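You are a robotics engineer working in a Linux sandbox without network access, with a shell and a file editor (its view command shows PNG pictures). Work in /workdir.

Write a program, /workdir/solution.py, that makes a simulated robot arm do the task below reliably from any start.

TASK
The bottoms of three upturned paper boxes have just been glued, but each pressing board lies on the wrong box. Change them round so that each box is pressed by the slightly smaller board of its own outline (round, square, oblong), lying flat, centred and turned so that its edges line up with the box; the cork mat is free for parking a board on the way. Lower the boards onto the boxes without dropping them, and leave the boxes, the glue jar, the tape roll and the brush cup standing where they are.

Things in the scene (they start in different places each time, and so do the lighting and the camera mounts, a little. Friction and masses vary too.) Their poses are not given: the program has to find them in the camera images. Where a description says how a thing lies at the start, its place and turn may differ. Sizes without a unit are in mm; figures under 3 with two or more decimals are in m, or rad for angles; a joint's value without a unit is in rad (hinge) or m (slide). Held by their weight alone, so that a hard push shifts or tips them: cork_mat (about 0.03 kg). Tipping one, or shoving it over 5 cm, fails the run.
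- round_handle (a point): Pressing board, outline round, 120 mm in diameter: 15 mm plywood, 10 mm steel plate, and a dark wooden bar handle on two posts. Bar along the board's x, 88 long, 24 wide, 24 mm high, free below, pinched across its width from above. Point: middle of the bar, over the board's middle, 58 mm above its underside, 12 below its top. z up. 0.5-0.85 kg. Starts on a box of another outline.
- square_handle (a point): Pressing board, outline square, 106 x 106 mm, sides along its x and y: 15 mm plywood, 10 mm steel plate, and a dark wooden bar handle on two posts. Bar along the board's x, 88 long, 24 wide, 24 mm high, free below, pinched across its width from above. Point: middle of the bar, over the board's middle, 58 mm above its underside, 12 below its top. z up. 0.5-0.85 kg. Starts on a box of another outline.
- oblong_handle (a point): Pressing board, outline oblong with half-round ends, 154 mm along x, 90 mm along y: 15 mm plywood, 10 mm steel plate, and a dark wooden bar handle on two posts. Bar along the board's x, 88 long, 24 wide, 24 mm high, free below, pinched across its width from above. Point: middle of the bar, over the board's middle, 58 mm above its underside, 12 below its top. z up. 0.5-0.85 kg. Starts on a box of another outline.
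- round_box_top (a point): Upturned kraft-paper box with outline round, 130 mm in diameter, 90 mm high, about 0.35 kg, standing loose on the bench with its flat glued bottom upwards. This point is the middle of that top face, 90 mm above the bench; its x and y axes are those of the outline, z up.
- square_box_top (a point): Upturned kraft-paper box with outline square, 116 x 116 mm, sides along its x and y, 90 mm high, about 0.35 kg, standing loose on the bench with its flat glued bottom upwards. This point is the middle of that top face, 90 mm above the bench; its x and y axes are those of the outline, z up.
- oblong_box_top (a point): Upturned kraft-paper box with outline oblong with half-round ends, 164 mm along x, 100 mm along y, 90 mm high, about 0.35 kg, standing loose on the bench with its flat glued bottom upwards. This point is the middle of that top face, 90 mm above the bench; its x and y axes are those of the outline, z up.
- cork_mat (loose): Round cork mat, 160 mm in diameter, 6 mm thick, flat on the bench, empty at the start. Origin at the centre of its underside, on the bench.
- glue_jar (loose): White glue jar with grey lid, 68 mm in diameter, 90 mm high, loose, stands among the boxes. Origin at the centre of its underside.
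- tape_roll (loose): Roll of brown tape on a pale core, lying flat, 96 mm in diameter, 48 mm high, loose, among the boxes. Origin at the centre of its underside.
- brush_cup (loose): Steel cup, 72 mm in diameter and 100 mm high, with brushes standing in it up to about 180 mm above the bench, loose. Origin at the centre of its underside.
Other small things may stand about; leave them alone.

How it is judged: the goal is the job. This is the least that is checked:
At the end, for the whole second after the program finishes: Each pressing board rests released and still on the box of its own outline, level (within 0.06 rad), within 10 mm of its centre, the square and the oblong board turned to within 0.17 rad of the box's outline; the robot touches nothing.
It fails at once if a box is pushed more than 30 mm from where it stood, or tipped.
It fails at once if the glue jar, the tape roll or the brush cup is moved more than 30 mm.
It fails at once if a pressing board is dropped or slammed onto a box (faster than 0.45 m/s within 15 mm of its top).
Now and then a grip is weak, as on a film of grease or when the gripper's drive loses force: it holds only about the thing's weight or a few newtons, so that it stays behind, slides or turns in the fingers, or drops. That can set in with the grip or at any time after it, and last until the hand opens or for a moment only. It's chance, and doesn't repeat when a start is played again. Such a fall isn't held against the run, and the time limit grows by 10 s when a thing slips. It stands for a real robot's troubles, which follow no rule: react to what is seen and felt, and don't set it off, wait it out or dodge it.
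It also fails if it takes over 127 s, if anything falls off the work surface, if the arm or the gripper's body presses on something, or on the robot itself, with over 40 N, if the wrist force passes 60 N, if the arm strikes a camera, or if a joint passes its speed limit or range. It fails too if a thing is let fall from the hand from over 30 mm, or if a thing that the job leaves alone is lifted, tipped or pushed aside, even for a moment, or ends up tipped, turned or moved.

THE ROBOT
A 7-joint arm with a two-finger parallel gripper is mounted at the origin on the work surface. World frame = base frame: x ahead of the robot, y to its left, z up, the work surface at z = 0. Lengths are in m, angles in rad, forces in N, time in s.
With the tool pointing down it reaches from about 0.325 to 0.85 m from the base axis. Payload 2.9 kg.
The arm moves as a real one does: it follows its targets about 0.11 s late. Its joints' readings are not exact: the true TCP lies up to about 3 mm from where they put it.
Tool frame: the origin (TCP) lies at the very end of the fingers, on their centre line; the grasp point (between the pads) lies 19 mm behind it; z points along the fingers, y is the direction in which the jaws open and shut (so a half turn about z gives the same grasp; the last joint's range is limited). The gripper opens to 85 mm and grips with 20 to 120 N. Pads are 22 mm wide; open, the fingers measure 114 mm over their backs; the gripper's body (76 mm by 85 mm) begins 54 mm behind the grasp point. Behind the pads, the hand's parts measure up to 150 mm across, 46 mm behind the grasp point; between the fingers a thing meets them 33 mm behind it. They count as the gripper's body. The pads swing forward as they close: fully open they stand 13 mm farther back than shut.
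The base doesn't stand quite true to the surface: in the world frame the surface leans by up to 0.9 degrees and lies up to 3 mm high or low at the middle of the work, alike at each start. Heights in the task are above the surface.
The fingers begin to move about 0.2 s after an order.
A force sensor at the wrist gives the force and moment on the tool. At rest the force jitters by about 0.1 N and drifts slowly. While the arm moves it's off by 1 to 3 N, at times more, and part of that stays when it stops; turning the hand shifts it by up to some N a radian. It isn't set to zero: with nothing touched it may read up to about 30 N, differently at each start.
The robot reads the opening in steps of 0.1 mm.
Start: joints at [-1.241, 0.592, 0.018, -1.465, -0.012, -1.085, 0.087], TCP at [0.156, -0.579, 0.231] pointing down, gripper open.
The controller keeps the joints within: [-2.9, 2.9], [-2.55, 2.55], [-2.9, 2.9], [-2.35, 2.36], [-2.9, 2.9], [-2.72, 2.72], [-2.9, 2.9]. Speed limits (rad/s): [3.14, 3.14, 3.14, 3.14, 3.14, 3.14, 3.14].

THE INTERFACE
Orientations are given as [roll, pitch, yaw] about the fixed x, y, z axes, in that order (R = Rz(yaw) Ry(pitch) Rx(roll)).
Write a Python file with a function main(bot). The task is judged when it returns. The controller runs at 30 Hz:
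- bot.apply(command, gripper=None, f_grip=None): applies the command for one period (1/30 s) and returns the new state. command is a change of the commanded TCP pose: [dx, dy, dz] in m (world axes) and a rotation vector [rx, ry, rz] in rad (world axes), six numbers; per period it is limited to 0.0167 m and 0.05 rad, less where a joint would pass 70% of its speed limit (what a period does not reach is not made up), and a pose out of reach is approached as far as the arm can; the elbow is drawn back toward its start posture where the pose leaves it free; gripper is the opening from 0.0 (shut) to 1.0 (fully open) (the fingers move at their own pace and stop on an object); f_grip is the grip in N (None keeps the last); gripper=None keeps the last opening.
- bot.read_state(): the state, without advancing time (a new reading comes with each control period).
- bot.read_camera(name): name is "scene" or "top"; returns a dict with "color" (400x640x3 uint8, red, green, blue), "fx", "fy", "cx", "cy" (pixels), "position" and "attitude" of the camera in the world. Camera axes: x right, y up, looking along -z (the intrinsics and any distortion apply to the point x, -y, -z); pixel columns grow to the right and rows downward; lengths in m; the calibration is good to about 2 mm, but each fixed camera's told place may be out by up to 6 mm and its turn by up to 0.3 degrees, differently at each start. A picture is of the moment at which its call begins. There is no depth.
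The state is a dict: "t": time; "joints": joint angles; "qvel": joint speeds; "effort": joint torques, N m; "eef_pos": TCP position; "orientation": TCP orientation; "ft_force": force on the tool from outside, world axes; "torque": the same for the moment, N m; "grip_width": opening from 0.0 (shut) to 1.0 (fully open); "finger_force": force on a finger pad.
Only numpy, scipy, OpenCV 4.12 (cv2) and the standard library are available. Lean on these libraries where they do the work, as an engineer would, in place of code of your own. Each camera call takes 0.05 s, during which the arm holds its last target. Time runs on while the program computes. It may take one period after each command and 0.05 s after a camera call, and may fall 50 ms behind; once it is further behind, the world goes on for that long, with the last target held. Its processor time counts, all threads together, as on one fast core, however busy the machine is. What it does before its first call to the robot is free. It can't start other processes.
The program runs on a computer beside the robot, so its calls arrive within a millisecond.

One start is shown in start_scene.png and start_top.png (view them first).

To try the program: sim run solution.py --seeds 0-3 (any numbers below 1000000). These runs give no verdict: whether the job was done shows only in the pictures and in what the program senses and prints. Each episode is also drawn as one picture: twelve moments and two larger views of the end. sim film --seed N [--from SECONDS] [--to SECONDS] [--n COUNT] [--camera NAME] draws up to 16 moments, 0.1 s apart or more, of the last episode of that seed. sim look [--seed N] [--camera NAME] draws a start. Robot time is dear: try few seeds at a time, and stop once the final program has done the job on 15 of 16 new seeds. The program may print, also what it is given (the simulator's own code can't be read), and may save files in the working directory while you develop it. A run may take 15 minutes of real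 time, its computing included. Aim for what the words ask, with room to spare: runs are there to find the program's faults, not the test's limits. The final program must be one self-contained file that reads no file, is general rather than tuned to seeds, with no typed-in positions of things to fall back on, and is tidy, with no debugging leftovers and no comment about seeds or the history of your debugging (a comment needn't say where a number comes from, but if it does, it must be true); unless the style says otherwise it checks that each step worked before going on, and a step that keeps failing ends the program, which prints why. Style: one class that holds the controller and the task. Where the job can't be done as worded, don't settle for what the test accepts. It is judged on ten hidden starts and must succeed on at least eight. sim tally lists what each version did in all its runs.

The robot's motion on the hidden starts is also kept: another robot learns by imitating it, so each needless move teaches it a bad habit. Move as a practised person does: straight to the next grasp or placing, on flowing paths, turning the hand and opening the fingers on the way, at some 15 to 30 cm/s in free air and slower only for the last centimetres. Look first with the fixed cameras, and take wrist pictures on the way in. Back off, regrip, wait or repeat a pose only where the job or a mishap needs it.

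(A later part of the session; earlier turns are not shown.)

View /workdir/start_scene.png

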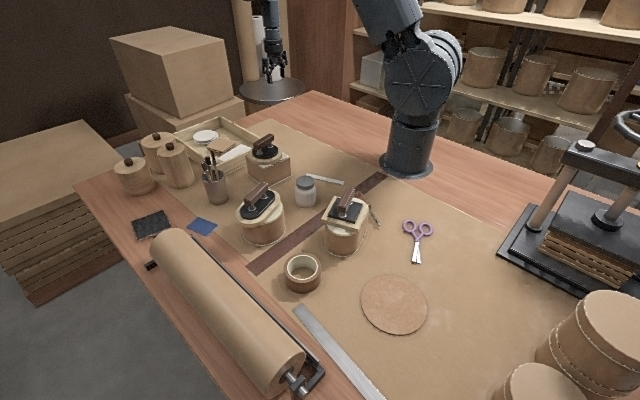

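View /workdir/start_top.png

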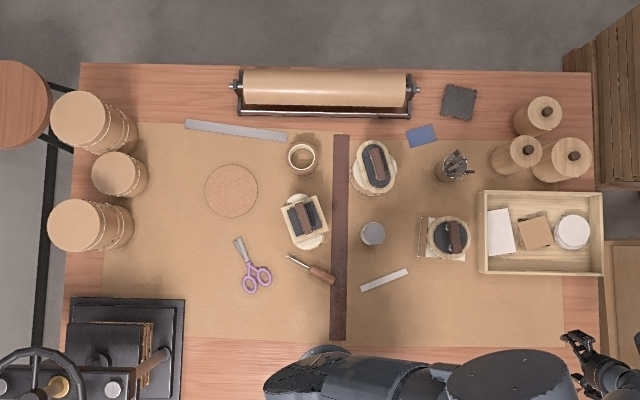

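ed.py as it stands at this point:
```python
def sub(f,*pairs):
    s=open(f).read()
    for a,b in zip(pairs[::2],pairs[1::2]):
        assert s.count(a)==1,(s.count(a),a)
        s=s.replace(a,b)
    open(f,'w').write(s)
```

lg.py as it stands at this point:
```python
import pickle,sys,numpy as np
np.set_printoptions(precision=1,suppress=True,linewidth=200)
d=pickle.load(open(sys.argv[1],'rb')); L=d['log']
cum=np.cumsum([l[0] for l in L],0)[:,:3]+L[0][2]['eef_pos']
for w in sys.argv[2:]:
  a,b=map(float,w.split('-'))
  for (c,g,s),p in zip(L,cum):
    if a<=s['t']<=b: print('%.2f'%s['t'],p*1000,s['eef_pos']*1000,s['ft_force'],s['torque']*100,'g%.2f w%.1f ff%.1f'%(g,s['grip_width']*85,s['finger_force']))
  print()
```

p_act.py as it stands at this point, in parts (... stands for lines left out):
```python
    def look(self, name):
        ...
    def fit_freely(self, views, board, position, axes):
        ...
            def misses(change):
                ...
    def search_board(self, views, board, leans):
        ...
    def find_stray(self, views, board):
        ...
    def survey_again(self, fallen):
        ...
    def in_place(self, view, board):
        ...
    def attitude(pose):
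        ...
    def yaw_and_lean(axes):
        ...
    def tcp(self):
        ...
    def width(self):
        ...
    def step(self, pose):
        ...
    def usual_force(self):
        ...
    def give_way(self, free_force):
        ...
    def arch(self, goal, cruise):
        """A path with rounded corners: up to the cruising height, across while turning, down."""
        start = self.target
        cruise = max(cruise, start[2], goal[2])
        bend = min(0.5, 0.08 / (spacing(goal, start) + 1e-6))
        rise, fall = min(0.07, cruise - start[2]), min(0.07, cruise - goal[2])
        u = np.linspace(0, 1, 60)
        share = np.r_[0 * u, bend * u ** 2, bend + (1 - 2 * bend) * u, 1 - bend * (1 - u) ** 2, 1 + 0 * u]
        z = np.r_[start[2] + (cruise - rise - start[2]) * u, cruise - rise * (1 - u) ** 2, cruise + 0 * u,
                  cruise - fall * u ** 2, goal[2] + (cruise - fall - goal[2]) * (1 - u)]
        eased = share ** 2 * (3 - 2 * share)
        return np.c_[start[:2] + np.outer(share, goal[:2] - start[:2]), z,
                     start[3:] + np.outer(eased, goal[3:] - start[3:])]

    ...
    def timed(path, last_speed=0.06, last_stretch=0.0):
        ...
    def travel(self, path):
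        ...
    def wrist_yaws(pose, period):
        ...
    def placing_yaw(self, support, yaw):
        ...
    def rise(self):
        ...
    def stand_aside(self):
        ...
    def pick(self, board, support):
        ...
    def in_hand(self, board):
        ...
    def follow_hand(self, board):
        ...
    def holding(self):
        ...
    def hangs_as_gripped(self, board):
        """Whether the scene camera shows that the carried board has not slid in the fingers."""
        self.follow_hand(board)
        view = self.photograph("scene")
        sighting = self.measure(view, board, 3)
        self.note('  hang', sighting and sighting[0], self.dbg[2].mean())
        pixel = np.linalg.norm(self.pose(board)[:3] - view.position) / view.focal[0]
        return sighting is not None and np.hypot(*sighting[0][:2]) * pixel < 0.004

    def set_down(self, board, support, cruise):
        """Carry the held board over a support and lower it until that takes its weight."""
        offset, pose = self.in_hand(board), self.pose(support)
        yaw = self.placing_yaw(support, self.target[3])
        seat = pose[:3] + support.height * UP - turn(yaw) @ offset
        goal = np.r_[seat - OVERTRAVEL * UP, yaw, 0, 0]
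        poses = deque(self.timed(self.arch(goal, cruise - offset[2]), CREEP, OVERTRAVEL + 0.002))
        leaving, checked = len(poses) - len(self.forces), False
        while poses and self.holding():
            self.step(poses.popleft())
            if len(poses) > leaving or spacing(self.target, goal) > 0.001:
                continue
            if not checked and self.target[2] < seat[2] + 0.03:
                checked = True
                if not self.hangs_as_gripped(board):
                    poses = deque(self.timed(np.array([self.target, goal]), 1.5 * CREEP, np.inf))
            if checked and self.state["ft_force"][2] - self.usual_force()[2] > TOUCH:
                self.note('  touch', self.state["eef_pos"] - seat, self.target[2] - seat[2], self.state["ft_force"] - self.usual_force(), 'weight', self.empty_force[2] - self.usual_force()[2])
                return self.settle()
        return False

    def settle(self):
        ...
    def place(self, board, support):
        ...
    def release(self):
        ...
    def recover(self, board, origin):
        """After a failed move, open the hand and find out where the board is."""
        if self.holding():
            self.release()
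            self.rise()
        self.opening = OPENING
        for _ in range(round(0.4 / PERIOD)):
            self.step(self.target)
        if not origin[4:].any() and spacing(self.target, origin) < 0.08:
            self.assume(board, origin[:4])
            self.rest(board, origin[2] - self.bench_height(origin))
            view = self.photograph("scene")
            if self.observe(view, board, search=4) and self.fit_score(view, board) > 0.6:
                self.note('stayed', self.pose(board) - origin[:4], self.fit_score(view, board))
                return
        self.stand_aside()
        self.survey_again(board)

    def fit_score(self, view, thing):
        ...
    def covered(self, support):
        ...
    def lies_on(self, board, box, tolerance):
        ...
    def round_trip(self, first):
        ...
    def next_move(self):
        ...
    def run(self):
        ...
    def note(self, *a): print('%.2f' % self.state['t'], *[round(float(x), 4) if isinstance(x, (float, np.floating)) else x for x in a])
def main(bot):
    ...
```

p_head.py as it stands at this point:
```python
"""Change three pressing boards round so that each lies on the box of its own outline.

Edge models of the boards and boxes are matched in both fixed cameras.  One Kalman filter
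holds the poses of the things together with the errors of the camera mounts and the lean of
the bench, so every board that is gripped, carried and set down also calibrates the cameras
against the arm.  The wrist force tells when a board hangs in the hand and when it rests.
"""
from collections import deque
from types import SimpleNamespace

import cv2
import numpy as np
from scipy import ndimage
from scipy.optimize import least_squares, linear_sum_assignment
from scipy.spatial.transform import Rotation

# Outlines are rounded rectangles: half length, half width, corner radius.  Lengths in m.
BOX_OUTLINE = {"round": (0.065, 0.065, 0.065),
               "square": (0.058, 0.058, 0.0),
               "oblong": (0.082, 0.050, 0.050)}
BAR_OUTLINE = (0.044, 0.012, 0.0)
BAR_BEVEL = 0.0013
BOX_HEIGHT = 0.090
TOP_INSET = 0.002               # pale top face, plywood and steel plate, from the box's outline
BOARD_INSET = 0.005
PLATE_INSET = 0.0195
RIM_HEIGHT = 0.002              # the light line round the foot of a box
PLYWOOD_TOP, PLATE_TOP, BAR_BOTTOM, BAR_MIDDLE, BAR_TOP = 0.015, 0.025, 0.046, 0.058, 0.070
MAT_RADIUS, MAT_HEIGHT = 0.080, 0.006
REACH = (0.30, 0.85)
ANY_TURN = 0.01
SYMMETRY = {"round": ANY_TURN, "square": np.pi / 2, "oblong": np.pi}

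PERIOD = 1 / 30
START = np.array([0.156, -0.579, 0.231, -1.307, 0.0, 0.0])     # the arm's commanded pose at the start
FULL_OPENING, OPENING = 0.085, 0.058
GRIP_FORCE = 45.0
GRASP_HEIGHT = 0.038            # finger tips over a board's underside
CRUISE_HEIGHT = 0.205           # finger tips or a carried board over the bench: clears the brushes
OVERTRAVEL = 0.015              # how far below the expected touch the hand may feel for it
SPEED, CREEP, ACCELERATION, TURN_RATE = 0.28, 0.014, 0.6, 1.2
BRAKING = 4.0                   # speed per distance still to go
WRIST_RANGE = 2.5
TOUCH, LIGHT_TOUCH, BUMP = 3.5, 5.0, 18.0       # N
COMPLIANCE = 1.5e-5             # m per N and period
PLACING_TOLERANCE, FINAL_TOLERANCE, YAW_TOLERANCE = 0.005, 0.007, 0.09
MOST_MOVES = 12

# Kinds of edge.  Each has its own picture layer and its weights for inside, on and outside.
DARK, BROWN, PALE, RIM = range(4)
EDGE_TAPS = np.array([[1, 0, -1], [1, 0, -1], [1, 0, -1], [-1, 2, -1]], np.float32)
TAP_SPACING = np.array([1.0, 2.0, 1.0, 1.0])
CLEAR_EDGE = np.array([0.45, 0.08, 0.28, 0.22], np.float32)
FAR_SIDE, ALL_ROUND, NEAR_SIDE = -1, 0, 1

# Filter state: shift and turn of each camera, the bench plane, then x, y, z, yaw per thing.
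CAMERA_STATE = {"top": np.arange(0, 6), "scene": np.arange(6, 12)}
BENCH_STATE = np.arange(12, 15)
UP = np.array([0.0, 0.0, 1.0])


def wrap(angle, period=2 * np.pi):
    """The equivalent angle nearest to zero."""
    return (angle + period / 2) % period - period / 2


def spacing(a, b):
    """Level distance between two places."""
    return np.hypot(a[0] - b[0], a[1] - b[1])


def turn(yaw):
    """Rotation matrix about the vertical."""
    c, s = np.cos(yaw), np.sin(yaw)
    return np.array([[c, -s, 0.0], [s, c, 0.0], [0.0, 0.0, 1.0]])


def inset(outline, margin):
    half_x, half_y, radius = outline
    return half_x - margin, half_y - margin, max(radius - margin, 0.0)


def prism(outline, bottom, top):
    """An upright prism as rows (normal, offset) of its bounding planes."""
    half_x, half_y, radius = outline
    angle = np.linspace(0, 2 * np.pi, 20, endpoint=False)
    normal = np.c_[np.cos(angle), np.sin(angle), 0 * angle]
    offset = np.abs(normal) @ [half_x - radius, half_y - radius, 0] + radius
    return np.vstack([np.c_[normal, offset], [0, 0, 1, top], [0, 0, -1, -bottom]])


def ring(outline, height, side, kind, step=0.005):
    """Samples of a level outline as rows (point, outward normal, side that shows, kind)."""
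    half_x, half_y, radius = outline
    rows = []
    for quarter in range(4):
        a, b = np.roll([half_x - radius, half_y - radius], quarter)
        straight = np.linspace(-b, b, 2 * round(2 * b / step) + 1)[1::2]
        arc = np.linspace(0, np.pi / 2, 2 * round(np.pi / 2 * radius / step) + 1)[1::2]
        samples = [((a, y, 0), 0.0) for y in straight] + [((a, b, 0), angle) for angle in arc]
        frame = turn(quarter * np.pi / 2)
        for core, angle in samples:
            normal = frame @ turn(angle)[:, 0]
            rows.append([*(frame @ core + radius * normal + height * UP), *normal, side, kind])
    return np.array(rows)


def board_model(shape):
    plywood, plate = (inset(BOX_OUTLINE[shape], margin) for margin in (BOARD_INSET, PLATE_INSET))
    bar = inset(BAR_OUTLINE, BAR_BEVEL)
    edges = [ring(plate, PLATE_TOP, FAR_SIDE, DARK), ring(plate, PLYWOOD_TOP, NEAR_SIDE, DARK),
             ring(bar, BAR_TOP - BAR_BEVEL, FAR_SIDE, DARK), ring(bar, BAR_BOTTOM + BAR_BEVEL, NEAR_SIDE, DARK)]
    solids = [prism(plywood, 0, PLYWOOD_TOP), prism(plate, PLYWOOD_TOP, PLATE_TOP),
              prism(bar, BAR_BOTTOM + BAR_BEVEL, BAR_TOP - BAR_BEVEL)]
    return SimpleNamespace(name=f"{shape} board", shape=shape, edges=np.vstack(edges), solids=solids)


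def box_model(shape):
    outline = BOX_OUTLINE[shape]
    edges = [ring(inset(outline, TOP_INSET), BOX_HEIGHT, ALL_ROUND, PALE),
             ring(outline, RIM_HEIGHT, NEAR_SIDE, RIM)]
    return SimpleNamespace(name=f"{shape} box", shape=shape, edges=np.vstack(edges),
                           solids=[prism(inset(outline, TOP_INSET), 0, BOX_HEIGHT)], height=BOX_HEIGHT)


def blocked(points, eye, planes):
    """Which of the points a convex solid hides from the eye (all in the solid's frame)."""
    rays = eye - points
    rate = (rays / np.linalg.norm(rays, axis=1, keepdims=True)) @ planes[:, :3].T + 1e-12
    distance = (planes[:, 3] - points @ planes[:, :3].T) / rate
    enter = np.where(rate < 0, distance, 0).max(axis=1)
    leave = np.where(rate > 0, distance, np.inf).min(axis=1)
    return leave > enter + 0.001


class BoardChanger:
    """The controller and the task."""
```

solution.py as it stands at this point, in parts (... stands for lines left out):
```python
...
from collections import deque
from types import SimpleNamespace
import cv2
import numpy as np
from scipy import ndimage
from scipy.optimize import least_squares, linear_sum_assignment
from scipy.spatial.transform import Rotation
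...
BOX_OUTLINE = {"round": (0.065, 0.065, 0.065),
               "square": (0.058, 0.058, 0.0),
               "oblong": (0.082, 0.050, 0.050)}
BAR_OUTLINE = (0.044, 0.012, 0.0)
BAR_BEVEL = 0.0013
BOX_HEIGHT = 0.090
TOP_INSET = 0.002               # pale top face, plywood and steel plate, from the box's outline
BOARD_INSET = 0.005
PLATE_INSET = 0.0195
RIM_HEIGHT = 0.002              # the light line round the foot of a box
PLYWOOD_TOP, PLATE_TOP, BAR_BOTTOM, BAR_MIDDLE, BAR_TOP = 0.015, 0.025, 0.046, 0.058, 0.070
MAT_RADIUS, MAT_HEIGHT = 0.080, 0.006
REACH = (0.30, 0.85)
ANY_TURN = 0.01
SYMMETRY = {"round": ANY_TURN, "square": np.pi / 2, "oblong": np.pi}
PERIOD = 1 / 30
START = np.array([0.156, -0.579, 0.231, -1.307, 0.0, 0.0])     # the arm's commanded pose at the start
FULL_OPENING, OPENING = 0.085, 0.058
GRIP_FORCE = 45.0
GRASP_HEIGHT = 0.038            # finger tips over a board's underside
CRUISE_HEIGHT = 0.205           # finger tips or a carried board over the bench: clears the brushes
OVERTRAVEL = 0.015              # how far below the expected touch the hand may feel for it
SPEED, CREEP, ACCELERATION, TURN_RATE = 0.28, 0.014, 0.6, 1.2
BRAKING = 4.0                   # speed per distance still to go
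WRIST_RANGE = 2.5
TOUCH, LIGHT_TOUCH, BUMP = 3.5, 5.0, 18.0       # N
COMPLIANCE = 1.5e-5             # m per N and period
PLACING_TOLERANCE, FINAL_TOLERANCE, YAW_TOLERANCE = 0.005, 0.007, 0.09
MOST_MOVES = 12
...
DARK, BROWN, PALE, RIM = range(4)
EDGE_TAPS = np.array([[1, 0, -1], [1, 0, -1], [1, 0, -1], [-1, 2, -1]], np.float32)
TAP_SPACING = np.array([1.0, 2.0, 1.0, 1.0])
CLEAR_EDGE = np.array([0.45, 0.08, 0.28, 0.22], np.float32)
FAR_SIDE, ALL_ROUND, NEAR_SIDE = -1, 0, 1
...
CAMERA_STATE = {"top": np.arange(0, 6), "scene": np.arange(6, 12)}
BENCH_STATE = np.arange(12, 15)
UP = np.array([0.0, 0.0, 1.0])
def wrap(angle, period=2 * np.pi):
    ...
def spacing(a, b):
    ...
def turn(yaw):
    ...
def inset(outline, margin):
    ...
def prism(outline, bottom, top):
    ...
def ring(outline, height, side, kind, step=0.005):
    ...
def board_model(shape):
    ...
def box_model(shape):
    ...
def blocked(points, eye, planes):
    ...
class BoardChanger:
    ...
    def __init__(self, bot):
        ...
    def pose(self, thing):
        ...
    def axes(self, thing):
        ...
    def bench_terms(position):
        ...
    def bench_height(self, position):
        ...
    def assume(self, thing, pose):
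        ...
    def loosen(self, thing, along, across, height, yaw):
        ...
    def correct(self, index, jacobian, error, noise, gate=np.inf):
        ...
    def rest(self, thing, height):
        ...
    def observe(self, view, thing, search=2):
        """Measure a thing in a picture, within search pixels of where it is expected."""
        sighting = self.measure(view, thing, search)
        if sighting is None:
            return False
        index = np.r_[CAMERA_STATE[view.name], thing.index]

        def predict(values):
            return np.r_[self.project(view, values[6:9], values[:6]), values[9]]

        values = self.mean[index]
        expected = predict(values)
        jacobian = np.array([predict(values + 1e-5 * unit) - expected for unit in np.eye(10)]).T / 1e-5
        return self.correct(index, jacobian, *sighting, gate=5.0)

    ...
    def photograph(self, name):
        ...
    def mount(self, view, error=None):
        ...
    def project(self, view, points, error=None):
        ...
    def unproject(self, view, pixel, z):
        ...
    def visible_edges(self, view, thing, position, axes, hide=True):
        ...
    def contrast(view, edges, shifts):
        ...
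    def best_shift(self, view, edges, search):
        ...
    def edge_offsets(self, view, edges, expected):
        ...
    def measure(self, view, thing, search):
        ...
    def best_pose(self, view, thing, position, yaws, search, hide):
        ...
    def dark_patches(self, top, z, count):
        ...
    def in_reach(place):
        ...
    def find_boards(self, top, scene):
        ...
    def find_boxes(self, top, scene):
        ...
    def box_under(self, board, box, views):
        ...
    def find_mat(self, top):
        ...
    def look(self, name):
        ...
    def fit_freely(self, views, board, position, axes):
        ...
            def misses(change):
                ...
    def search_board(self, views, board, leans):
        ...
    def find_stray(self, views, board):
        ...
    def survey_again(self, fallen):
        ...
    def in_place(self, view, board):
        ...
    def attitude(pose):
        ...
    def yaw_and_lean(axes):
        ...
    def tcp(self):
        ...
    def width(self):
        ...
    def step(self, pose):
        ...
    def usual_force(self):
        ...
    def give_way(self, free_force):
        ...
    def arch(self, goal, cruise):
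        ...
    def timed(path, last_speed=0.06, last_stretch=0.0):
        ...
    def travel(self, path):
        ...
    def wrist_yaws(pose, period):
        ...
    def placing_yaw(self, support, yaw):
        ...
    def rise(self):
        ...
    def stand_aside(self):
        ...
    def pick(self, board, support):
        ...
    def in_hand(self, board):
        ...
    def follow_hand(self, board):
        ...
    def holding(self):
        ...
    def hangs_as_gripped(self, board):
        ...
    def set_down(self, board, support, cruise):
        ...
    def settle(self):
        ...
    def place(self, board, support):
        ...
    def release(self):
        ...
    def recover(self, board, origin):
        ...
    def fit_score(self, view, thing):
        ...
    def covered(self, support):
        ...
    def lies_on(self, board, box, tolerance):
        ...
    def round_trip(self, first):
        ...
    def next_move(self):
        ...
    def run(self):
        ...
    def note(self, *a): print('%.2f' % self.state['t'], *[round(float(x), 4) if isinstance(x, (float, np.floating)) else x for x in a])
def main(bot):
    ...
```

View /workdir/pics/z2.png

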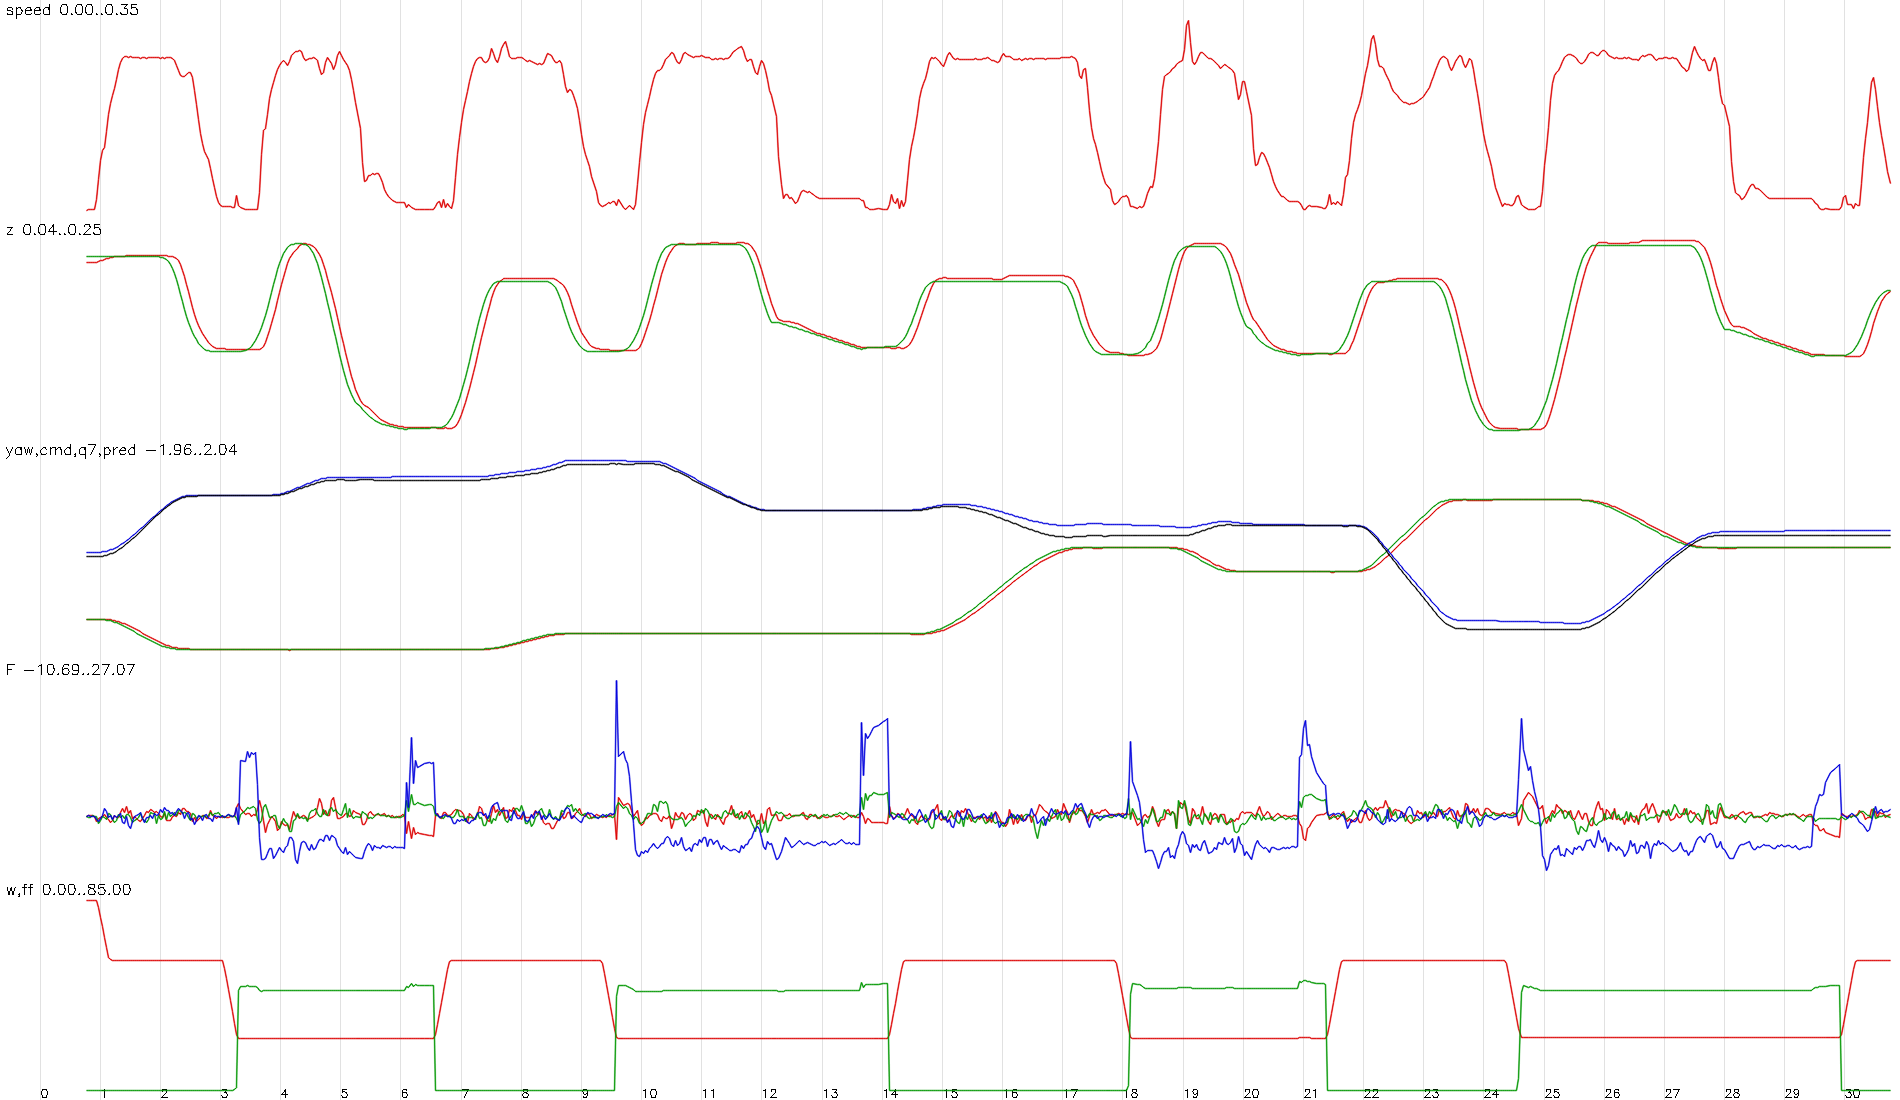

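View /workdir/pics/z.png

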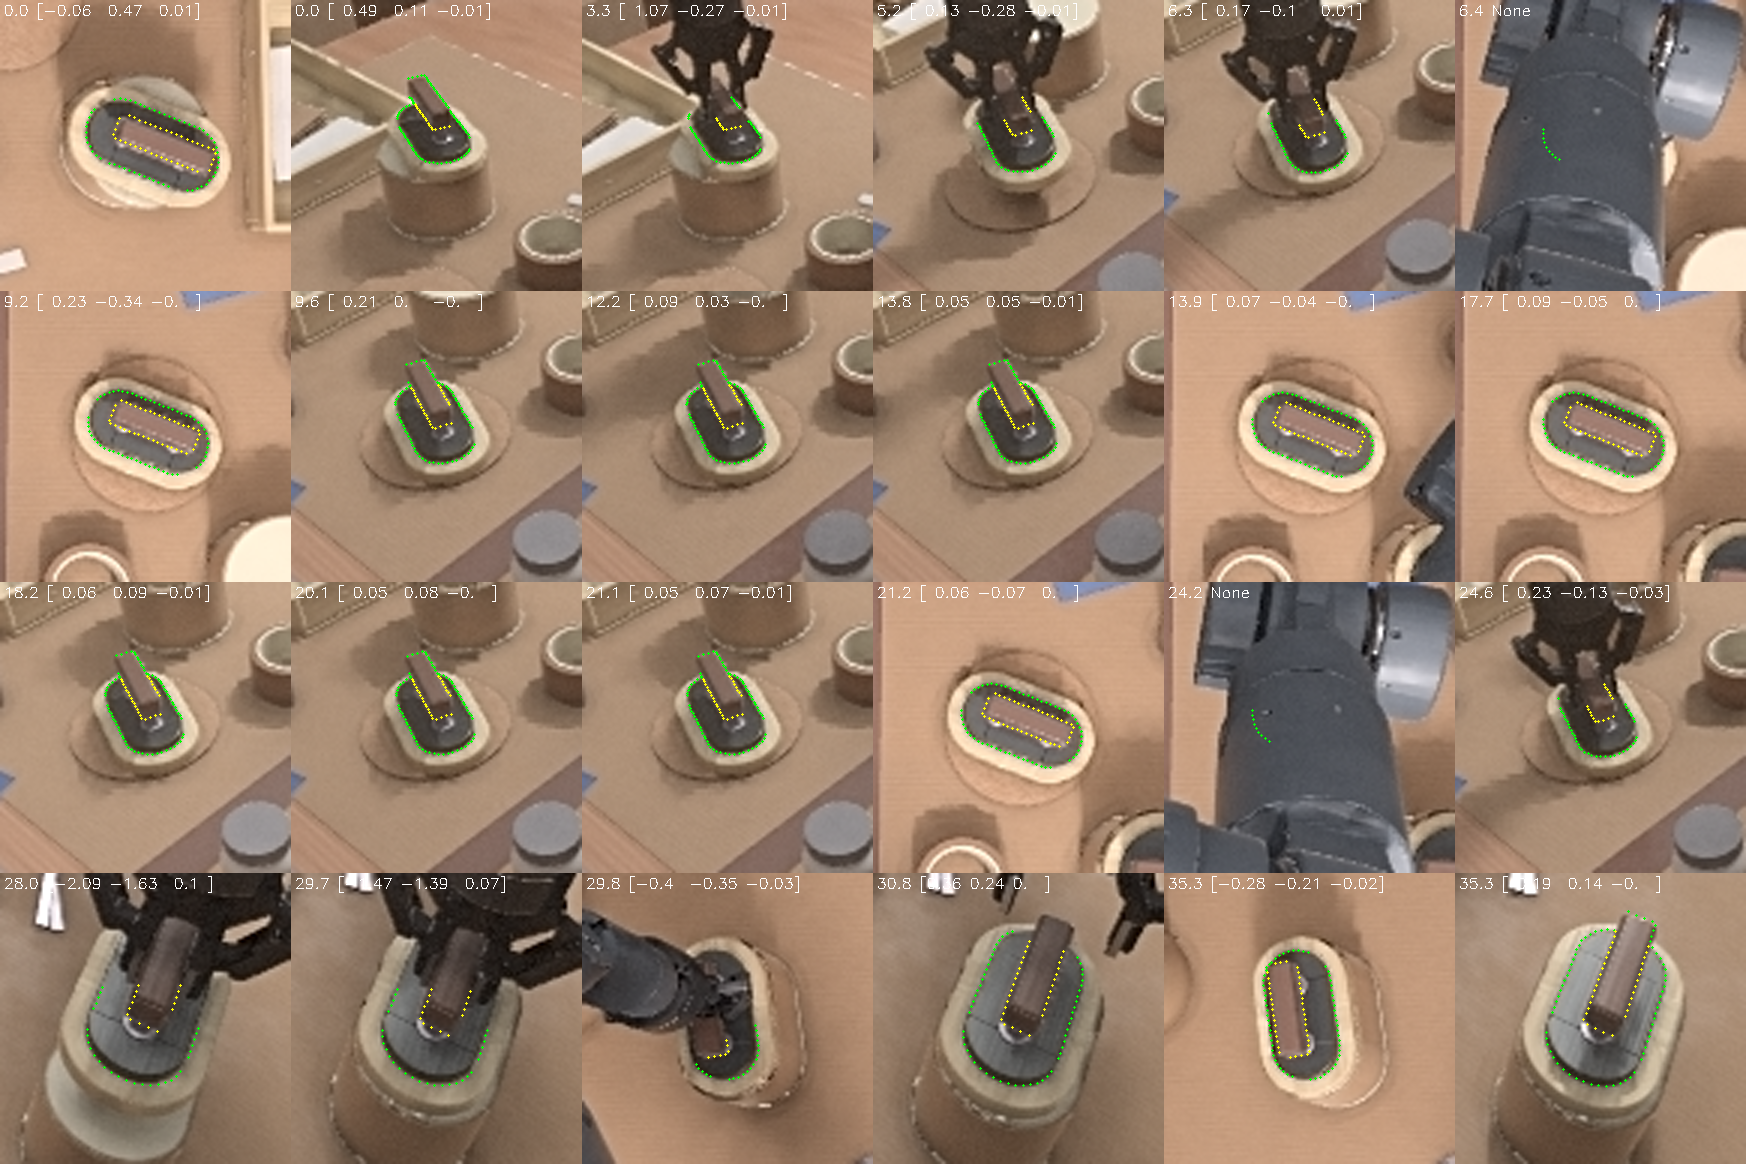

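```bash
cd /workdir; python3 - <<'E'
from ed import sub
sub('p_act.py','''        self.note('  hang', sighting and sighting[0], self.dbg[2].mean())
        pixel = np.linalg.norm(self.pose(board)[:3] - view.position) / view.focal[0]
        return sighting is not None and np.hypot(*sighting[0][:2]) * pixel < 0.004
''','''        if sighting is None:
            self.note('  hang NONE')
            return False
        error, cov = sighting
        shift = error[:2] - cov[:2, 2] / cov[2, 2] * error[2]       # the jaws allow no change of yaw
        pixel = np.linalg.norm(self.pose(board)[:3] - view.position) / view.focal[0]
        self.note('  hang', np.hypot(*shift) * pixel, 'ALARM' if np.hypot(*shift) * pixel >= 0.005 else '')
        return np.hypot(*shift) * pixel < 0.005
''','''        return np.c_[start[:2] + np.outer(share, goal[:2] - start[:2]), z,
                     start[3:] + np.outer(eased, goal[3:] - start[3:])]''',
'''        track = start[:2] + np.outer(share, goal[:2] - start[:2])
        radius = np.linalg.norm(track, axis=1)
        track *= np.maximum(1, min(BASE_CLEARANCE, radius[0], radius[-1]) / radius)[:, None]
        return np.c_[track, z, start[3:] + np.outer(eased, goal[3:] - start[3:])]''')
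sub('p_head.py','= 0.28, 0.014','= 0.26, 0.014','WRIST_RANGE = 2.5','WRIST_RANGE = 2.4\nBASE_CLEARANCE = 0.39           # paths keep this far from the base axis')
E
sh mk; sim run dev.py --seeds 6-13 > o.txt; grep -E "^seed .*ran|peaks|FINAL|ALARM|NONE|LOST|stray|stayed|The |No grip|Error|END" o.txt
```

```text
seed 6: ran (41.99 s, 0.68 s of it while the program computed)
  peaks (forces smoothed over 0.04 s; joint_speed as a share of its limit): {'wrist_N': 28.09, 'joint_speed': 0.41}
    The oblong board did not reach the cork mat; looking for it.
    5.74 LOST [0.56   0.1106 0.2129 0.1449 0.     0.    ]
    6.14 stayed [ 0.0021  0.0005 -0.     -0.0135] 0.9151
    The oblong board did not reach the cork mat; looking for it.
    8.11 LOST [0.5635 0.1154 0.2056 0.1314 0.     0.    ]
    8.51 stayed [-0.003   0.0023  0.     -0.0112] 0.9276
    END t 35.8
    FINAL data/r_0.42418.pkl [ 0.0004  0.0015 -0.0069] [[1, 1, 1], [1, 1, 1]] ['round 1.6mm 0.004', 'square 1.4mm -0.011', 'oblong 1.3mm 0.001']
seed 7: ran (32.6 s, 0.62 s of it while the program computed)
  peaks (forces smoothed over 0.04 s; joint_speed as a share of its limit): {'wrist_N': 16.9, 'joint_speed': 0.29}
    END t 27.9
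    FINAL data/r_0.38388.pkl [-0.0012  0.0041 -0.0075] [[1, 1, 1], [1, 1, 1]] ['round 0.4mm 0.003', 'square 1.6mm -0.001', 'oblong 1.9mm -0.018']
seed 8: ran (36.8 s, 0.62 s of it while the program computed)
  peaks (forces smoothed over 0.04 s; joint_speed as a share of its limit): {'wrist_N': 20.55, 'joint_speed': 0.36}
    END t 30.9
    FINAL data/r_0.41901.pkl [-0.0009  0.0029 -0.0082] [[1, 1, 1], [1, 1, 1]] ['round 1.1mm -0.003', 'square 2.3mm -0.005', 'oblong 1.9mm -0.007']
seed 9: ran (33.47 s, 0.62 s of it while the program computed)
  peaks (forces smoothed over 0.04 s; joint_speed as a share of its limit): {'wrist_N': 28.38, 'joint_speed': 0.41}
    END t 27.8
    FINAL data/r_0.39740.pkl [-0.0004 -0.0048 -0.0022] [[1, 1, 1], [1, 1, 1]] ['round 1.1mm -0.005', 'square 1.0mm -0.012', 'oblong 1.5mm -0.015']
seed 10: ran (34.74 s, 0.59 s of it while the program computed)
  peaks (forces smoothed over 0.04 s; joint_speed as a share of its limit): {'wrist_N': 14.51, 'joint_speed': 0.33}
    END t 29.5
    FINAL data/r_0.42383.pkl [-0.0013  0.0026 -0.0064] [[1, 1, 1], [1, 1, 1]] ['round 3.0mm -0.002', 'square 0.1mm 0.000', 'oblong 0.3mm 0.003']
seed 11: ran (32.16 s, 0.61 s of it while the program computed)
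  peaks (forces smoothed over 0.04 s; joint_speed as a share of its limit): {'wrist_N': 20.61, 'joint_speed': 0.39}
    END t 27.6
    FINAL data/r_0.39399.pkl [-0.0003  0.0035 -0.0062] [[1, 1, 1], [1, 1, 1]] ['round 1.6mm 0.001', 'square 1.6mm -0.009', 'oblong 2.5mm -0.005']
seed 12: ran (36.46 s, 0.64 s of it while the program computed)
  peaks (forces smoothed over 0.04 s; joint_speed as a share of its limit): {'wrist_N': 27.53, 'joint_speed': 0.44}
    END t 31.0
    FINAL data/r_0.40665.pkl [-0.0014  0.0039 -0.0075] [[1, 1, 1], [1, 1, 1]] ['round 0.5mm 0.005', 'square 3.4mm 0.003', 'oblong 1.8mm -0.009']
seed 13: ran (34.93 s, 0.62 s of it while the program computed)
  peaks (forces smoothed over 0.04 s; joint_speed as a share of its limit): {'wrist_N': 32.3, 'joint_speed': 0.43}
    END t 31.0
    FINAL data/r_0.42132.pkl [ 0.0002  0.0053 -0.007 ] [[1, 1, 1], [1, 1, 1]] ['round 0.5mm 0.000', 'square 1.4mm 0.002', 'oblong 0.4mm -0.003']
```

```bash
cd /workdir; python3 lg.py data/r_0.42418.pkl 4.8-6.0 7.3-8.3 | cut -c1-150; sed -n '/^seed 9: ran/,/FINAL/p' o.txt; sim film --seed 6 --from 4.8 --to 10.5 --n 12 --camera scene
```

```text
4.83 [564.1 122.1 121.4] [562.4 119.3 128.4] [-2.6  6.1  0.9] [ 16.    8.4 -20.5] g0.00 w58.0 ff0.0
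4.86 [564.1 122.1 121.4] [561.6 119.3 128. ] [-2.7  5.8  0.7] [ 16.4   9.7 -19.3] g0.00 w54.4 ff0.0
4.89 [564.1 122.1 121.4] [560.9 119.4 127.7] [-2.4  6.1  0.5] [ 15.9   9.2 -20.8] g0.00 w49.8 ff0.0
4.92 [564.1 122.1 121.4] [560.3 119.3 127.3] [-2.4  5.9  0.6] [ 15.9   8.1 -19.1] g0.00 w44.8 ff0.0
4.96 [564.1 122.1 121.4] [559.7 119.2 127. ] [-3.4  5.7  0.4] [ 13.7  14.1 -20.4] g0.00 w39.9 ff0.0
4.99 [564.1 122.1 121.4] [559.9 119.3 126.8] [-3.2  5.5  0.2] [ 14.1  13.1 -20.7] g0.00 w34.9 ff0.0
5.03 [564.1 122.1 121.4] [560.5 119.6 126.9] [-2.9  6.1  1. ] [ 15.7   8.9 -19.8] g0.00 w29.9 ff0.0
5.06 [564.1 122.1 121.4] [561.  120.2 127.1] [-5.7 11.6  3.1] [ 98.5  47.8 -18. ] g0.00 w24.9 ff1.6
5.09 [564.1 122.1 121.4] [561.6 120.4 127.3] [-2.1  6.5 -1.8] [ 21.7  -1.6 -23.9] g0.00 w23.4 ff45.7
5.12 [564.1 122.1 121.4] [561.7 120.5 127.3] [-6.5  7.3  6.3] [ 20.7  88.4 -22.2] g0.00 w23.4 ff46.9
5.21 [564.1 122.1 122. ] [562.1 120.4 127.3] [-7.1  6.5  6.6] [ -1.7  93.1 -22.9] g0.00 w23.4 ff47.0
5.24 [564.1 122.1 122.8] [562.3 120.4 127.3] [-6.2  5.9  3.7] [ -4.   75.7 -24. ] g0.00 w23.4 ff46.8
5.28 [564.1 122.1 124.3] [562.6 120.4 127.3] [-4.3  5.4 -0.2] [-17.8  41.2 -24.9] g0.00 w23.4 ff46.1
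5.31 [564.1 122.1 126.4] [562.9 120.4 127.4] [-4.   4.8 -2.7] [-26.7  28.3 -25.9] g0.00 w23.4 ff45.7
5.34 [564.1 122.1 129.2] [563.3 120.6 127.8] [-4.4  5.3 -2.2] [-20.6  31.7 -25.4] g0.00 w23.6 ff24.7
5.38 [564.1 122.1 132.7] [564.3 120.9 128.6] [-3.1  3.8 -0.8] [-50.   20.8 -24.5] g0.00 w23.6 ff17.9
5.41 [564.1 122.1 136.8] [565.1 121.1 129.6] [-1.9  4.5 -0.8] [-43.5  -0.2 -22.3] g0.00 w23.8 ff16.9
5.44 [564.1 122.1 141.6] [564.7 121.1 130.7] [-0.5  5.6 -1.1] [-22.4 -15.8 -20.7] g0.00 w23.8 ff16.4
5.47 [564.1 122.1 147.1] [563.2 120.8 132.4] [-1.1  4.9 -1.5] [-16.3  -7.2 -21. ] g0.00 w23.8 ff15.4
5.51 [564.1 122.1 153.2] [561.7 120.6 135.6] [-2.4  5.3 -0.9] [-12.8   5.8 -22.1] g0.00 w23.8 ff13.9
5.54 [564.1 122.  160. ] [561.2 120.6 140.5] [-2.8  4.6  0.1] [-10.6   8.4 -20.6] g0.00 w23.8 ff11.2
5.58 [564.  121.8 167.4] [561.5 120.6 146.7] [-2.1  4.3  0.5] [ -5.3   7.7 -19.8] g0.00 w23.6 ff8.4
5.61 [563.8 121.2 175.3] [562.2 120.8 153.6] [-2.8  5.3  0.4] [  0.8   4.8 -20.1] g0.00 w23.6 ff7.3
5.64 [563.5 120.1 183.5] [562.6 120.8 160.9] [-2.2  6.6 -0.2] [  2.8   3.  -19. ] g0.00 w22.9 ff9.1
5.67 [562.8 118.2 191.7] [562.9 120.8 168.7] [-2.1  6.6  1.8] [ 17.9   6.4 -19.3] g0.00 w17.6 ff0.0
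5.71 [561.9 115.4 199.7] [562.9 120.5 176.8] [-2.4  6.2  0.9] [ 16.7   5.8 -20. ] g0.00 w12.2 ff0.0
5.74 [560.7 111.5 207.1] [562.6 120.2 185.2] [-3.2  6.4  1.6] [ 16.6   6.4 -20.5] g0.00 w6.9 ff0.0
5.78 [560.7 111.5 207.1] [562.  119.8 193.6] [-3.8  5.4  1.8] [ 20.8   8.1 -20.1] g0.68 w1.7 ff0.0
5.81 [560.7 111.5 207.1] [561.6 118.9 201.6] [-4.4  6.3  3. ] [ 20.2  13.7 -19.7] g0.68 w0.1 ff0.0
5.84 [560.7 111.5 207.1] [562.  117.4 208.3] [-3.6  5.5  3. ] [ 15.1  10.4 -19. ] g0.68 w0.0 ff0.0
5.88 [560.7 111.5 207.1] [562.6 116.1 212.8] [-1.8  5.6  3.7] [ 13.1   5.6 -19.5] g0.68 w0.0 ff0.0
5.91 [560.7 111.5 207.1] [562.5 115.2 214.6] [-2.4  5.6  2.9] [ 13.3   5.4 -17.9] g0.68 w0.0 ff0.0
5.94 [560.7 111.5 207.1] [561.8 114.6 214.5] [-2.8  6.3  2. ] [ 17.3   8.1 -18.9] g0.68 w0.0 ff0.0
5.97 [560.7 111.5 207.1] [560.8 113.9 213.7] [-2.6  6.8  0.5] [ 18.8   8.5 -19.4] g0.68 w3.6 ff0.0

7.33 [566.2 122.6 121.3] [565.6 121.3 128.1] [-2.9  5.9  1. ] [ 14.6   9.7 -20. ] g0.00 w44.8 ff0.0
7.36 [566.2 122.6 121.3] [565.6 121.3 128.3] [-2.8  5.8  1.5] [ 14.2   9.  -19.4] g0.00 w39.9 ff0.0
7.39 [566.2 122.6 121.3] [565.5 121.3 128.4] [-2.7  5.9  1.3] [ 13.8   9.1 -18.8] g0.00 w34.9 ff0.0
7.42 [566.2 122.6 121.3] [565.3 121.2 128.3] [-2.6  6.1  1.1] [ 14.6   9.5 -18.6] g0.00 w29.9 ff0.0
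7.46 [566.2 122.6 121.3] [565.1 121.2 128.3] [-2.7  5.6  0.8] [ 14.9   9.1 -19.3] g0.00 w24.9 ff0.0
7.49 [566.2 122.6 121.3] [565.3 121.2 128.6] [-0.9  6.  -3.5] [ 17.3  -6.3 -23.2] g0.00 w23.2 ff44.7
7.53 [566.2 122.6 121.3] [565.  121.2 128.5] [-2.2  6.5  2.1] [ 14.2 -10.1 -11. ] g0.00 w23.2 ff45.8
7.61 [566.2 122.6 122. ] [565.  121.3 128.4] [-2.4  8.  12.5] [ 21.    3.5 -16.3] g0.00 w23.2 ff47.1
7.64 [566.2 122.6 122.8] [565.  121.3 128.4] [-2.7  8.1 16.2] [ 20.5  14.9 -17.8] g0.00 w23.2 ff47.7
7.67 [566.2 122.6 124.3] [564.8 121.2 128.2] [0.3 7.3 5.2] [ 16.4 -41.5  -8. ] g0.00 w23.2 ff46.4
7.71 [566.2 122.6 126.4] [564.3 121.1 127.7] [-1.   7.8  5.4] [ 10.9 -27.3  -8.2] g0.00 w23.2 ff47.2
7.74 [566.2 122.6 129.2] [564.2 121.1 127.6] [0.2 6.5 1.3] [ -9.3 -44.   -8.7] g0.00 w23.2 ff46.9
7.78 [566.2 122.6 132.7] [563.9 121.  127.7] [-0.4  6.2 -0. ] [ -2.1 -33.8 -10.5] g0.00 w23.2 ff46.6
7.81 [566.2 122.6 136.8] [563.7 120.9 127.7] [-0.2  5.9 -1.6] [ -8.2 -40.  -10.8] g0.00 w23.2 ff46.4
7.84 [566.2 122.6 141.6] [562.8 120.8 128.2] [-0.6  6.2 -3.3] [  1.5 -29.6 -13.7] g0.00 w23.2 ff45.6
7.88 [566.2 122.6 147.1] [561.1 120.5 129.7] [-1.9  6.4 -3.8] [ 10.5 -11.2 -15.6] g0.00 w23.2 ff44.2
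7.91 [566.2 122.6 153.2] [559.8 120.2 133.1] [-3.5  5.8 -4.6] [ 13.2   6.  -15.9] g0.00 w23.2 ff44.2
7.94 [566.1 122.6 160. ] [559.7 120.3 138.4] [-3.1  5.7 -3.5] [ 15.1  15.2 -18. ] g0.00 w23.0 ff44.2
7.97 [566.1 122.4 167.4] [560.5 120.5 144.8] [-3.5  6.  -3.4] [ 26.  15. -19.] g0.00 w22.9 ff44.2
8.01 [565.9 121.9 175.3] [561.4 120.8 151.9] [-2.7  5.7 -3.8] [ 25.6  10.8 -19.4] g0.00 w22.5 ff44.1
8.04 [565.6 120.8 183.5] [562.1 120.9 159.3] [-2.4  6.  -3.1] [ 34.    8.8 -19.6] g0.00 w21.7 ff43.7
8.07 [565.  119.1 191.8] [562.4 120.2 167.3] [-2.8  4.7 -0.5] [ 18.9   8.1 -20.5] g0.00 w16.6 ff0.0
8.11 [564.2 116.4 199.8] [562.7 119.9 175.7] [-2.2  4.2  0.9] [  7.4   0.8 -18.4] g0.00 w11.3 ff0.0
8.14 [564.2 116.4 199.8] [562.4 120.  184.1] [-3.1  5.5  1.4] [ 16.7   9.  -18.1] g0.68 w5.9 ff0.0
8.18 [564.2 116.4 199.8] [562.3 120.1 192.3] [-2.5  5.7  2.5] [ 17.5  11.6 -17.1] g0.68 w1.0 ff0.0
8.21 [564.2 116.4 199.8] [563.  120.  199.3] [-2.7  5.7  3.4] [ 18.1  10.2 -19.4] g0.68 w0.1 ff0.0
8.24 [564.2 116.4 199.8] [563.9 119.6 204. ] [-1.8  6.3  2.7] [ 17.6   5.8 -18.6] g0.68 w0.0 ff0.0
8.28 [564.2 116.4 199.8] [564.2 119.1 206.1] [-2.1  6.   2.5] [ 15.    5.3 -19.3] g0.68 w0.0 ff0.0

seed 9: ran (33.47 s, 0.62 s of it while the program computed)
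  peaks (forces smoothed over 0.04 s; joint_speed as a share of its limit): {'wrist_N': 28.38, 'joint_speed': 0.41}
  printed:
    3.96 pick oblong board track [-0.0017 -0.0004  0.0002 -0.0009 -0.0006  0.0025] w 0.0234 inhand [ 0.0019  0.0002 -0.0387]
    6.61   hang 0.0004 
    7.39   touch [-0.0018 -0.0007  0.0011] -0.0007 [-2.5593  1.7569 10.1152] weight 7.3355
    7.59 place oblong board cork mat gap 0.0008 off [-0.0016 -0.0005  0.006   0.2295] {'top'}
    10.41 pick round board track [-0.0002 -0.0035  0.0014 -0.0014 -0.0033 -0.0013] w 0.0234 inhand [ 0.0022 -0.     -0.0392]
    11.99   hang 0.0008 
    12.74   touch [ 0.0001 -0.0007  0.0021] -0.0003 [-0.9018  0.765   6.8509] weight 5.3929
    12.94 place round board round box gap 0.002 off [ 0.0002 -0.0018  0.0901  0.4764] {'top'}
    16.66 pick square board track [-0.0015 -0.0013  0.0003  0.0001 -0.0017  0.0007] w 0.0232 inhand [ 0.0006 -0.0003 -0.0386]
    18.94   hang 0.0016 
    19.62   touch [ 0.0001 -0.0013  0.0027] 0.0004 [-1.2251  1.782   7.3974] weight 7.4124
    19.82 place square board square box gap 0.0027 off [-0.0005 -0.0007  0.09    1.5651] {'top'}
    23.41 pick oblong board track [-0.     -0.0003  0.0003 -0.0023  0.0002  0.0001] w 0.0232 inhand [ 0.0003 -0.     -0.0386]
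    25.73   hang 0.0019 
    26.54   touch [ 0.0005 -0.0007  0.0011] -0.0012 [-0.3808  0.7079  4.2514] weight 7.1982
    26.74 place oblong board oblong box gap 0.0009 off [ 0.0006 -0.0023  0.0901 -0.0128] {'top'}
    END t 27.8
    FINAL data/r_0.39740.pkl [-0.0004 -0.0048 -0.0022] [[1, 1, 1], [1, 1, 1]] ['round 1.1mm -0.005', 'square 1.0mm -0.012', 'oblong 1.5mm -0.015']
picture: /workdir/pics/part_0_6.png
```

View /workdir/pics/part_0_6.png

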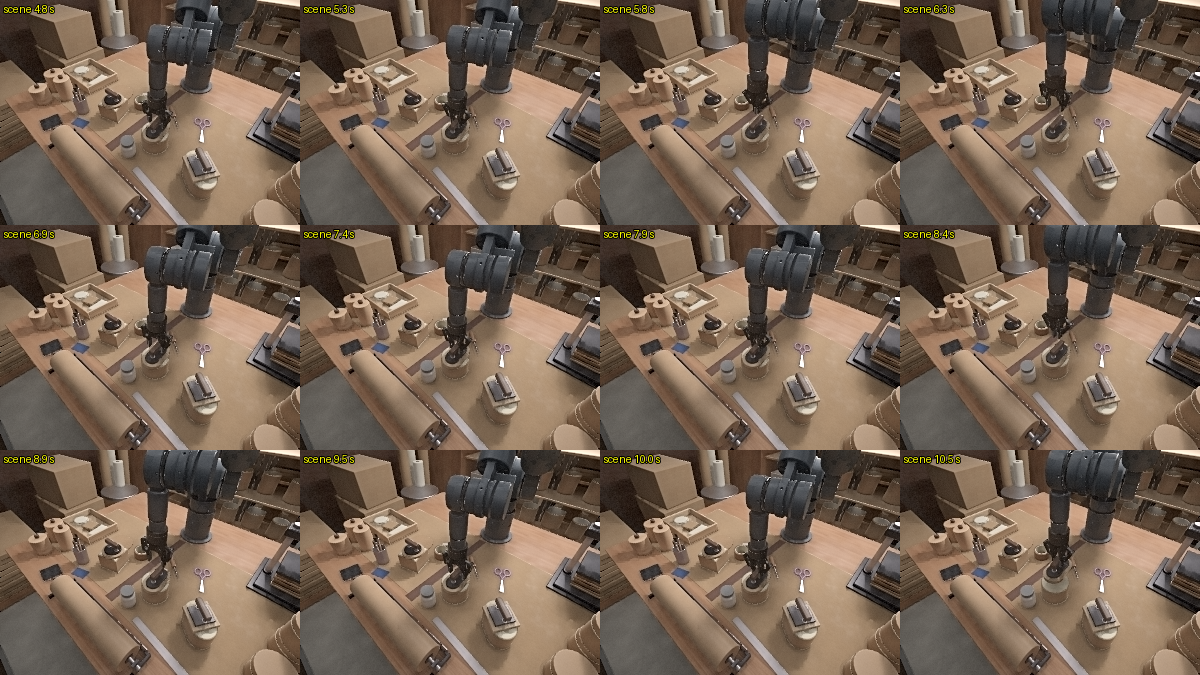

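```bash
cd /workdir; python3 - <<'E'
from ed import sub
sub('p_act.py','OVERTRAVEL + 0.002','OVERTRAVEL + 0.003','round(0.4 / PERIOD)','round(0.5 / PERIOD)')
E
cat > p_drop.py <<'E'
_apply=Rec.apply
def apply(s, cmd, gripper=None, f_grip=None):
    if not hasattr(s,'when'):
        rng=np.random.default_rng(int(s.pics[0][1]['position'][0]*1e6)); s.when=rng.integers(3,150); s.n=0
    st=s.c.state
    if s.n>=s.when or (st['finger_force']>20 and st['eef_pos'][2]>0.19): s.n+=1
    if s.when<=s.n<s.when+3:
        gripper=0.4
        if s.n==s.when: print('INJECT',st['t'],st['eef_pos'])
    return _apply(s,cmd,gripper,f_grip)
Rec.apply=apply
E
echo 'cat dev.py p_drop.py > drop.py' >> mk; sh mk; cat > gr <<'E'
grep -E "^seed [0-9]+:|peaks|FINAL|ALARM|NONE|LOST|stray|stayed|The |No grip|Error|END|INJECT" o.txt
E
sim run drop.py --seeds 20-25 > o.txt; sh gr
```

```text
seed 20: ran (20.45 s, 2.45 s of it while the program computed)
  peaks (forces smoothed over 0.04 s; joint_speed as a share of its limit): {'wrist_N': 27.04, 'joint_speed': 0.28}
    INJECT 12.2083 [0.5012 0.0398 0.2454]
    The square board did not reach the square box; looking for it.
    12.68 LOST [ 0.603  -0.0647  0.2239  0.9063  0.      0.    ]
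    16.41 stray square board 0.318 [ 0.7546 -0.2695 -0.0201] [0.0059 0.0086 0.9999]
        self.find_stray(views, board)
      File "/workdir/drop.py", line 501, in find_stray
        raise RuntimeError(f"the {board.name} has fallen and is nowhere to be seen with its handle up")
    RuntimeError: the square board has fallen and is nowhere to be seen with its handle up
    END t 16.4
    FINAL data/r_0.41941.pkl [ 0.0017  0.0055 -0.0085] [[1, 0, 1], [1, 0, 1]] ['round 564.2mm -0.001', 'square 252.0mm -0.377', 'oblong 265.4mm 0.037']
seed 21: ran (53.15 s, 0.97 s of it while the program computed)
  peaks (forces smoothed over 0.04 s; joint_speed as a share of its limit): {'wrist_N': 26.01, 'joint_speed': 0.46}
    INJECT 12.6917 [0.5753 0.1217 0.2088]
    The oblong board did not reach the oblong box; looking for it.
    13.16 LOST [ 0.6103 -0.0098  0.2427 -1.3667  0.      0.    ]
    17.02 stray oblong board 0.8352 [0.6392 0.0655 0.0023] [-0.035   0.0029  0.9994]
    No grip on the oblong board; looking again.
    23.58 stayed [0.0001 0.     0.     0.0001] 0.946
    The square board did not reach the square box; looking for it.
    39.23 LOST [ 0.3649 -0.3017  0.1253 -1.0612  0.      0.    ]
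    39.73 stayed [-0.0023 -0.0006  0.     -0.0148] 0.9715
    END t 47.2
    FINAL data/r_0.41891.pkl [ 0.0007  0.0041 -0.006 ] [[1, 1, 1], [1, 1, 1]] ['round 0.7mm -0.003', 'square 1.2mm -0.009', 'oblong 1.3mm 0.005']
seed 22: ran (20.77 s, 2.61 s of it while the program computed)
  peaks (forces smoothed over 0.04 s; joint_speed as a share of its limit): {'wrist_N': 22.39, 'joint_speed': 0.2}
    INJECT 12.825 [ 0.5187 -0.0778  0.2445]
    The square board did not reach the square box; looking for it.
    13.29 LOST [ 0.5389 -0.21    0.2067 -1.0288  0.      0.    ]
    16.49 stray square board 0.4017 [ 0.6816 -0.0151  0.0887] [ 0.0572 -0.1838  0.9813]
        self.find_stray(views, board)
      File "/workdir/drop.py", line 501, in find_stray
        raise RuntimeError(f"the {board.name} has fallen and is nowhere to be seen with its handle up")
    RuntimeError: the square board has fallen and is nowhere to be seen with its handle up
    END t 16.5
    FINAL data/r_0.39160.pkl [-0.0007  0.0049 -0.0066] [[1, 0, 1], [1, 0, 1]] ['round 353.1mm 0.001', 'square 244.1mm 0.483', 'oblong 178.4mm 0.452']
seed 23: ran (21.49 s, 2.96 s of it while the program computed)
  peaks (forces smoothed over 0.04 s; joint_speed as a share of its limit): {'wrist_N': 12.29, 'joint_speed': 0.2}
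    The square board did not reach the cork mat; looking for it.
    4.22 LOST [ 0.4556 -0.2891  0.2138 -0.4458  0.      0.    ]
    4.72 stayed [ 0.0006 -0.0004  0.     -0.0001] 0.9486
    INJECT 13.4667 [ 0.4647 -0.0069  0.2399]
    The oblong board did not reach the oblong box; looking for it.
    13.93 LOST [ 0.457  -0.1577  0.2441 -0.1897  0.      0.    ]
    17.00 stray square board 0.3947 [ 0.5726 -0.1445  0.0295] [-0.0309 -0.3429  0.9389]
        self.find_stray(views, board)
      File "/workdir/drop.py", line 501, in find_stray
        raise RuntimeError(f"the {board.name} has fallen and is nowhere to be seen with its handle up")
    RuntimeError: the square board has fallen and is nowhere to be seen with its handle up
    END t 17.0
    FINAL data/r_0.40977.pkl [-0.0005  0.0018 -0.0045] [[1, 0, 0], [1, 0, 0]] ['round 249.5mm 0.000', 'square 419.4mm -0.175', 'oblong 368.7mm -0.054']
seed 24: stopped at 14.28 s: the force at the wrist passed 60 N (14.28 s, 3.23 s of it while the program computed)
  peaks (forces smoothed over 0.04 s; joint_speed as a share of its limit): {'wrist_N': 68.7, 'joint_speed': 0.68}
    INJECT 4.5917 [ 0.4732 -0.2098  0.2196]
    The round board did not reach the cork mat; looking for it.
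    5.06 LOST [ 0.4577 -0.0682  0.2447 -2.0913  0.      0.    ]
    8.39 stray round board 0.6768 [ 0.4614 -0.0377  0.0245] [0.3344 0.1889 0.9233]
    8.39 stray square board 0.8584 [ 0.565  -0.0386  0.09  ] [0.0184 0.0138 0.9997]
seed 25: ran (47.68 s, 1.14 s of it while the program computed)
  peaks (forces smoothed over 0.04 s; joint_speed as a share of its limit): {'wrist_N': 18.85, 'joint_speed': 0.33}
    INJECT 20.4917 [0.5609 0.1454 0.2451]
    The round board did not reach the round box; looking for it.
    20.96 LOST [ 0.5629 -0.0046  0.2275  1.0049  0.      0.    ]
    24.76 stray round board 0.7737 [0.5663 0.0516 0.0963] [-0.0118 -0.1563  0.9876]
    END t 41.5
    FINAL data/r_0.39459.pkl [-0.0027  0.0027 -0.0082] [[1, 1, 1], [1, 1, 1]] ['round 1.1mm 0.003', 'square 3.9mm -0.005', 'oblong 2.4mm -0.005']
```

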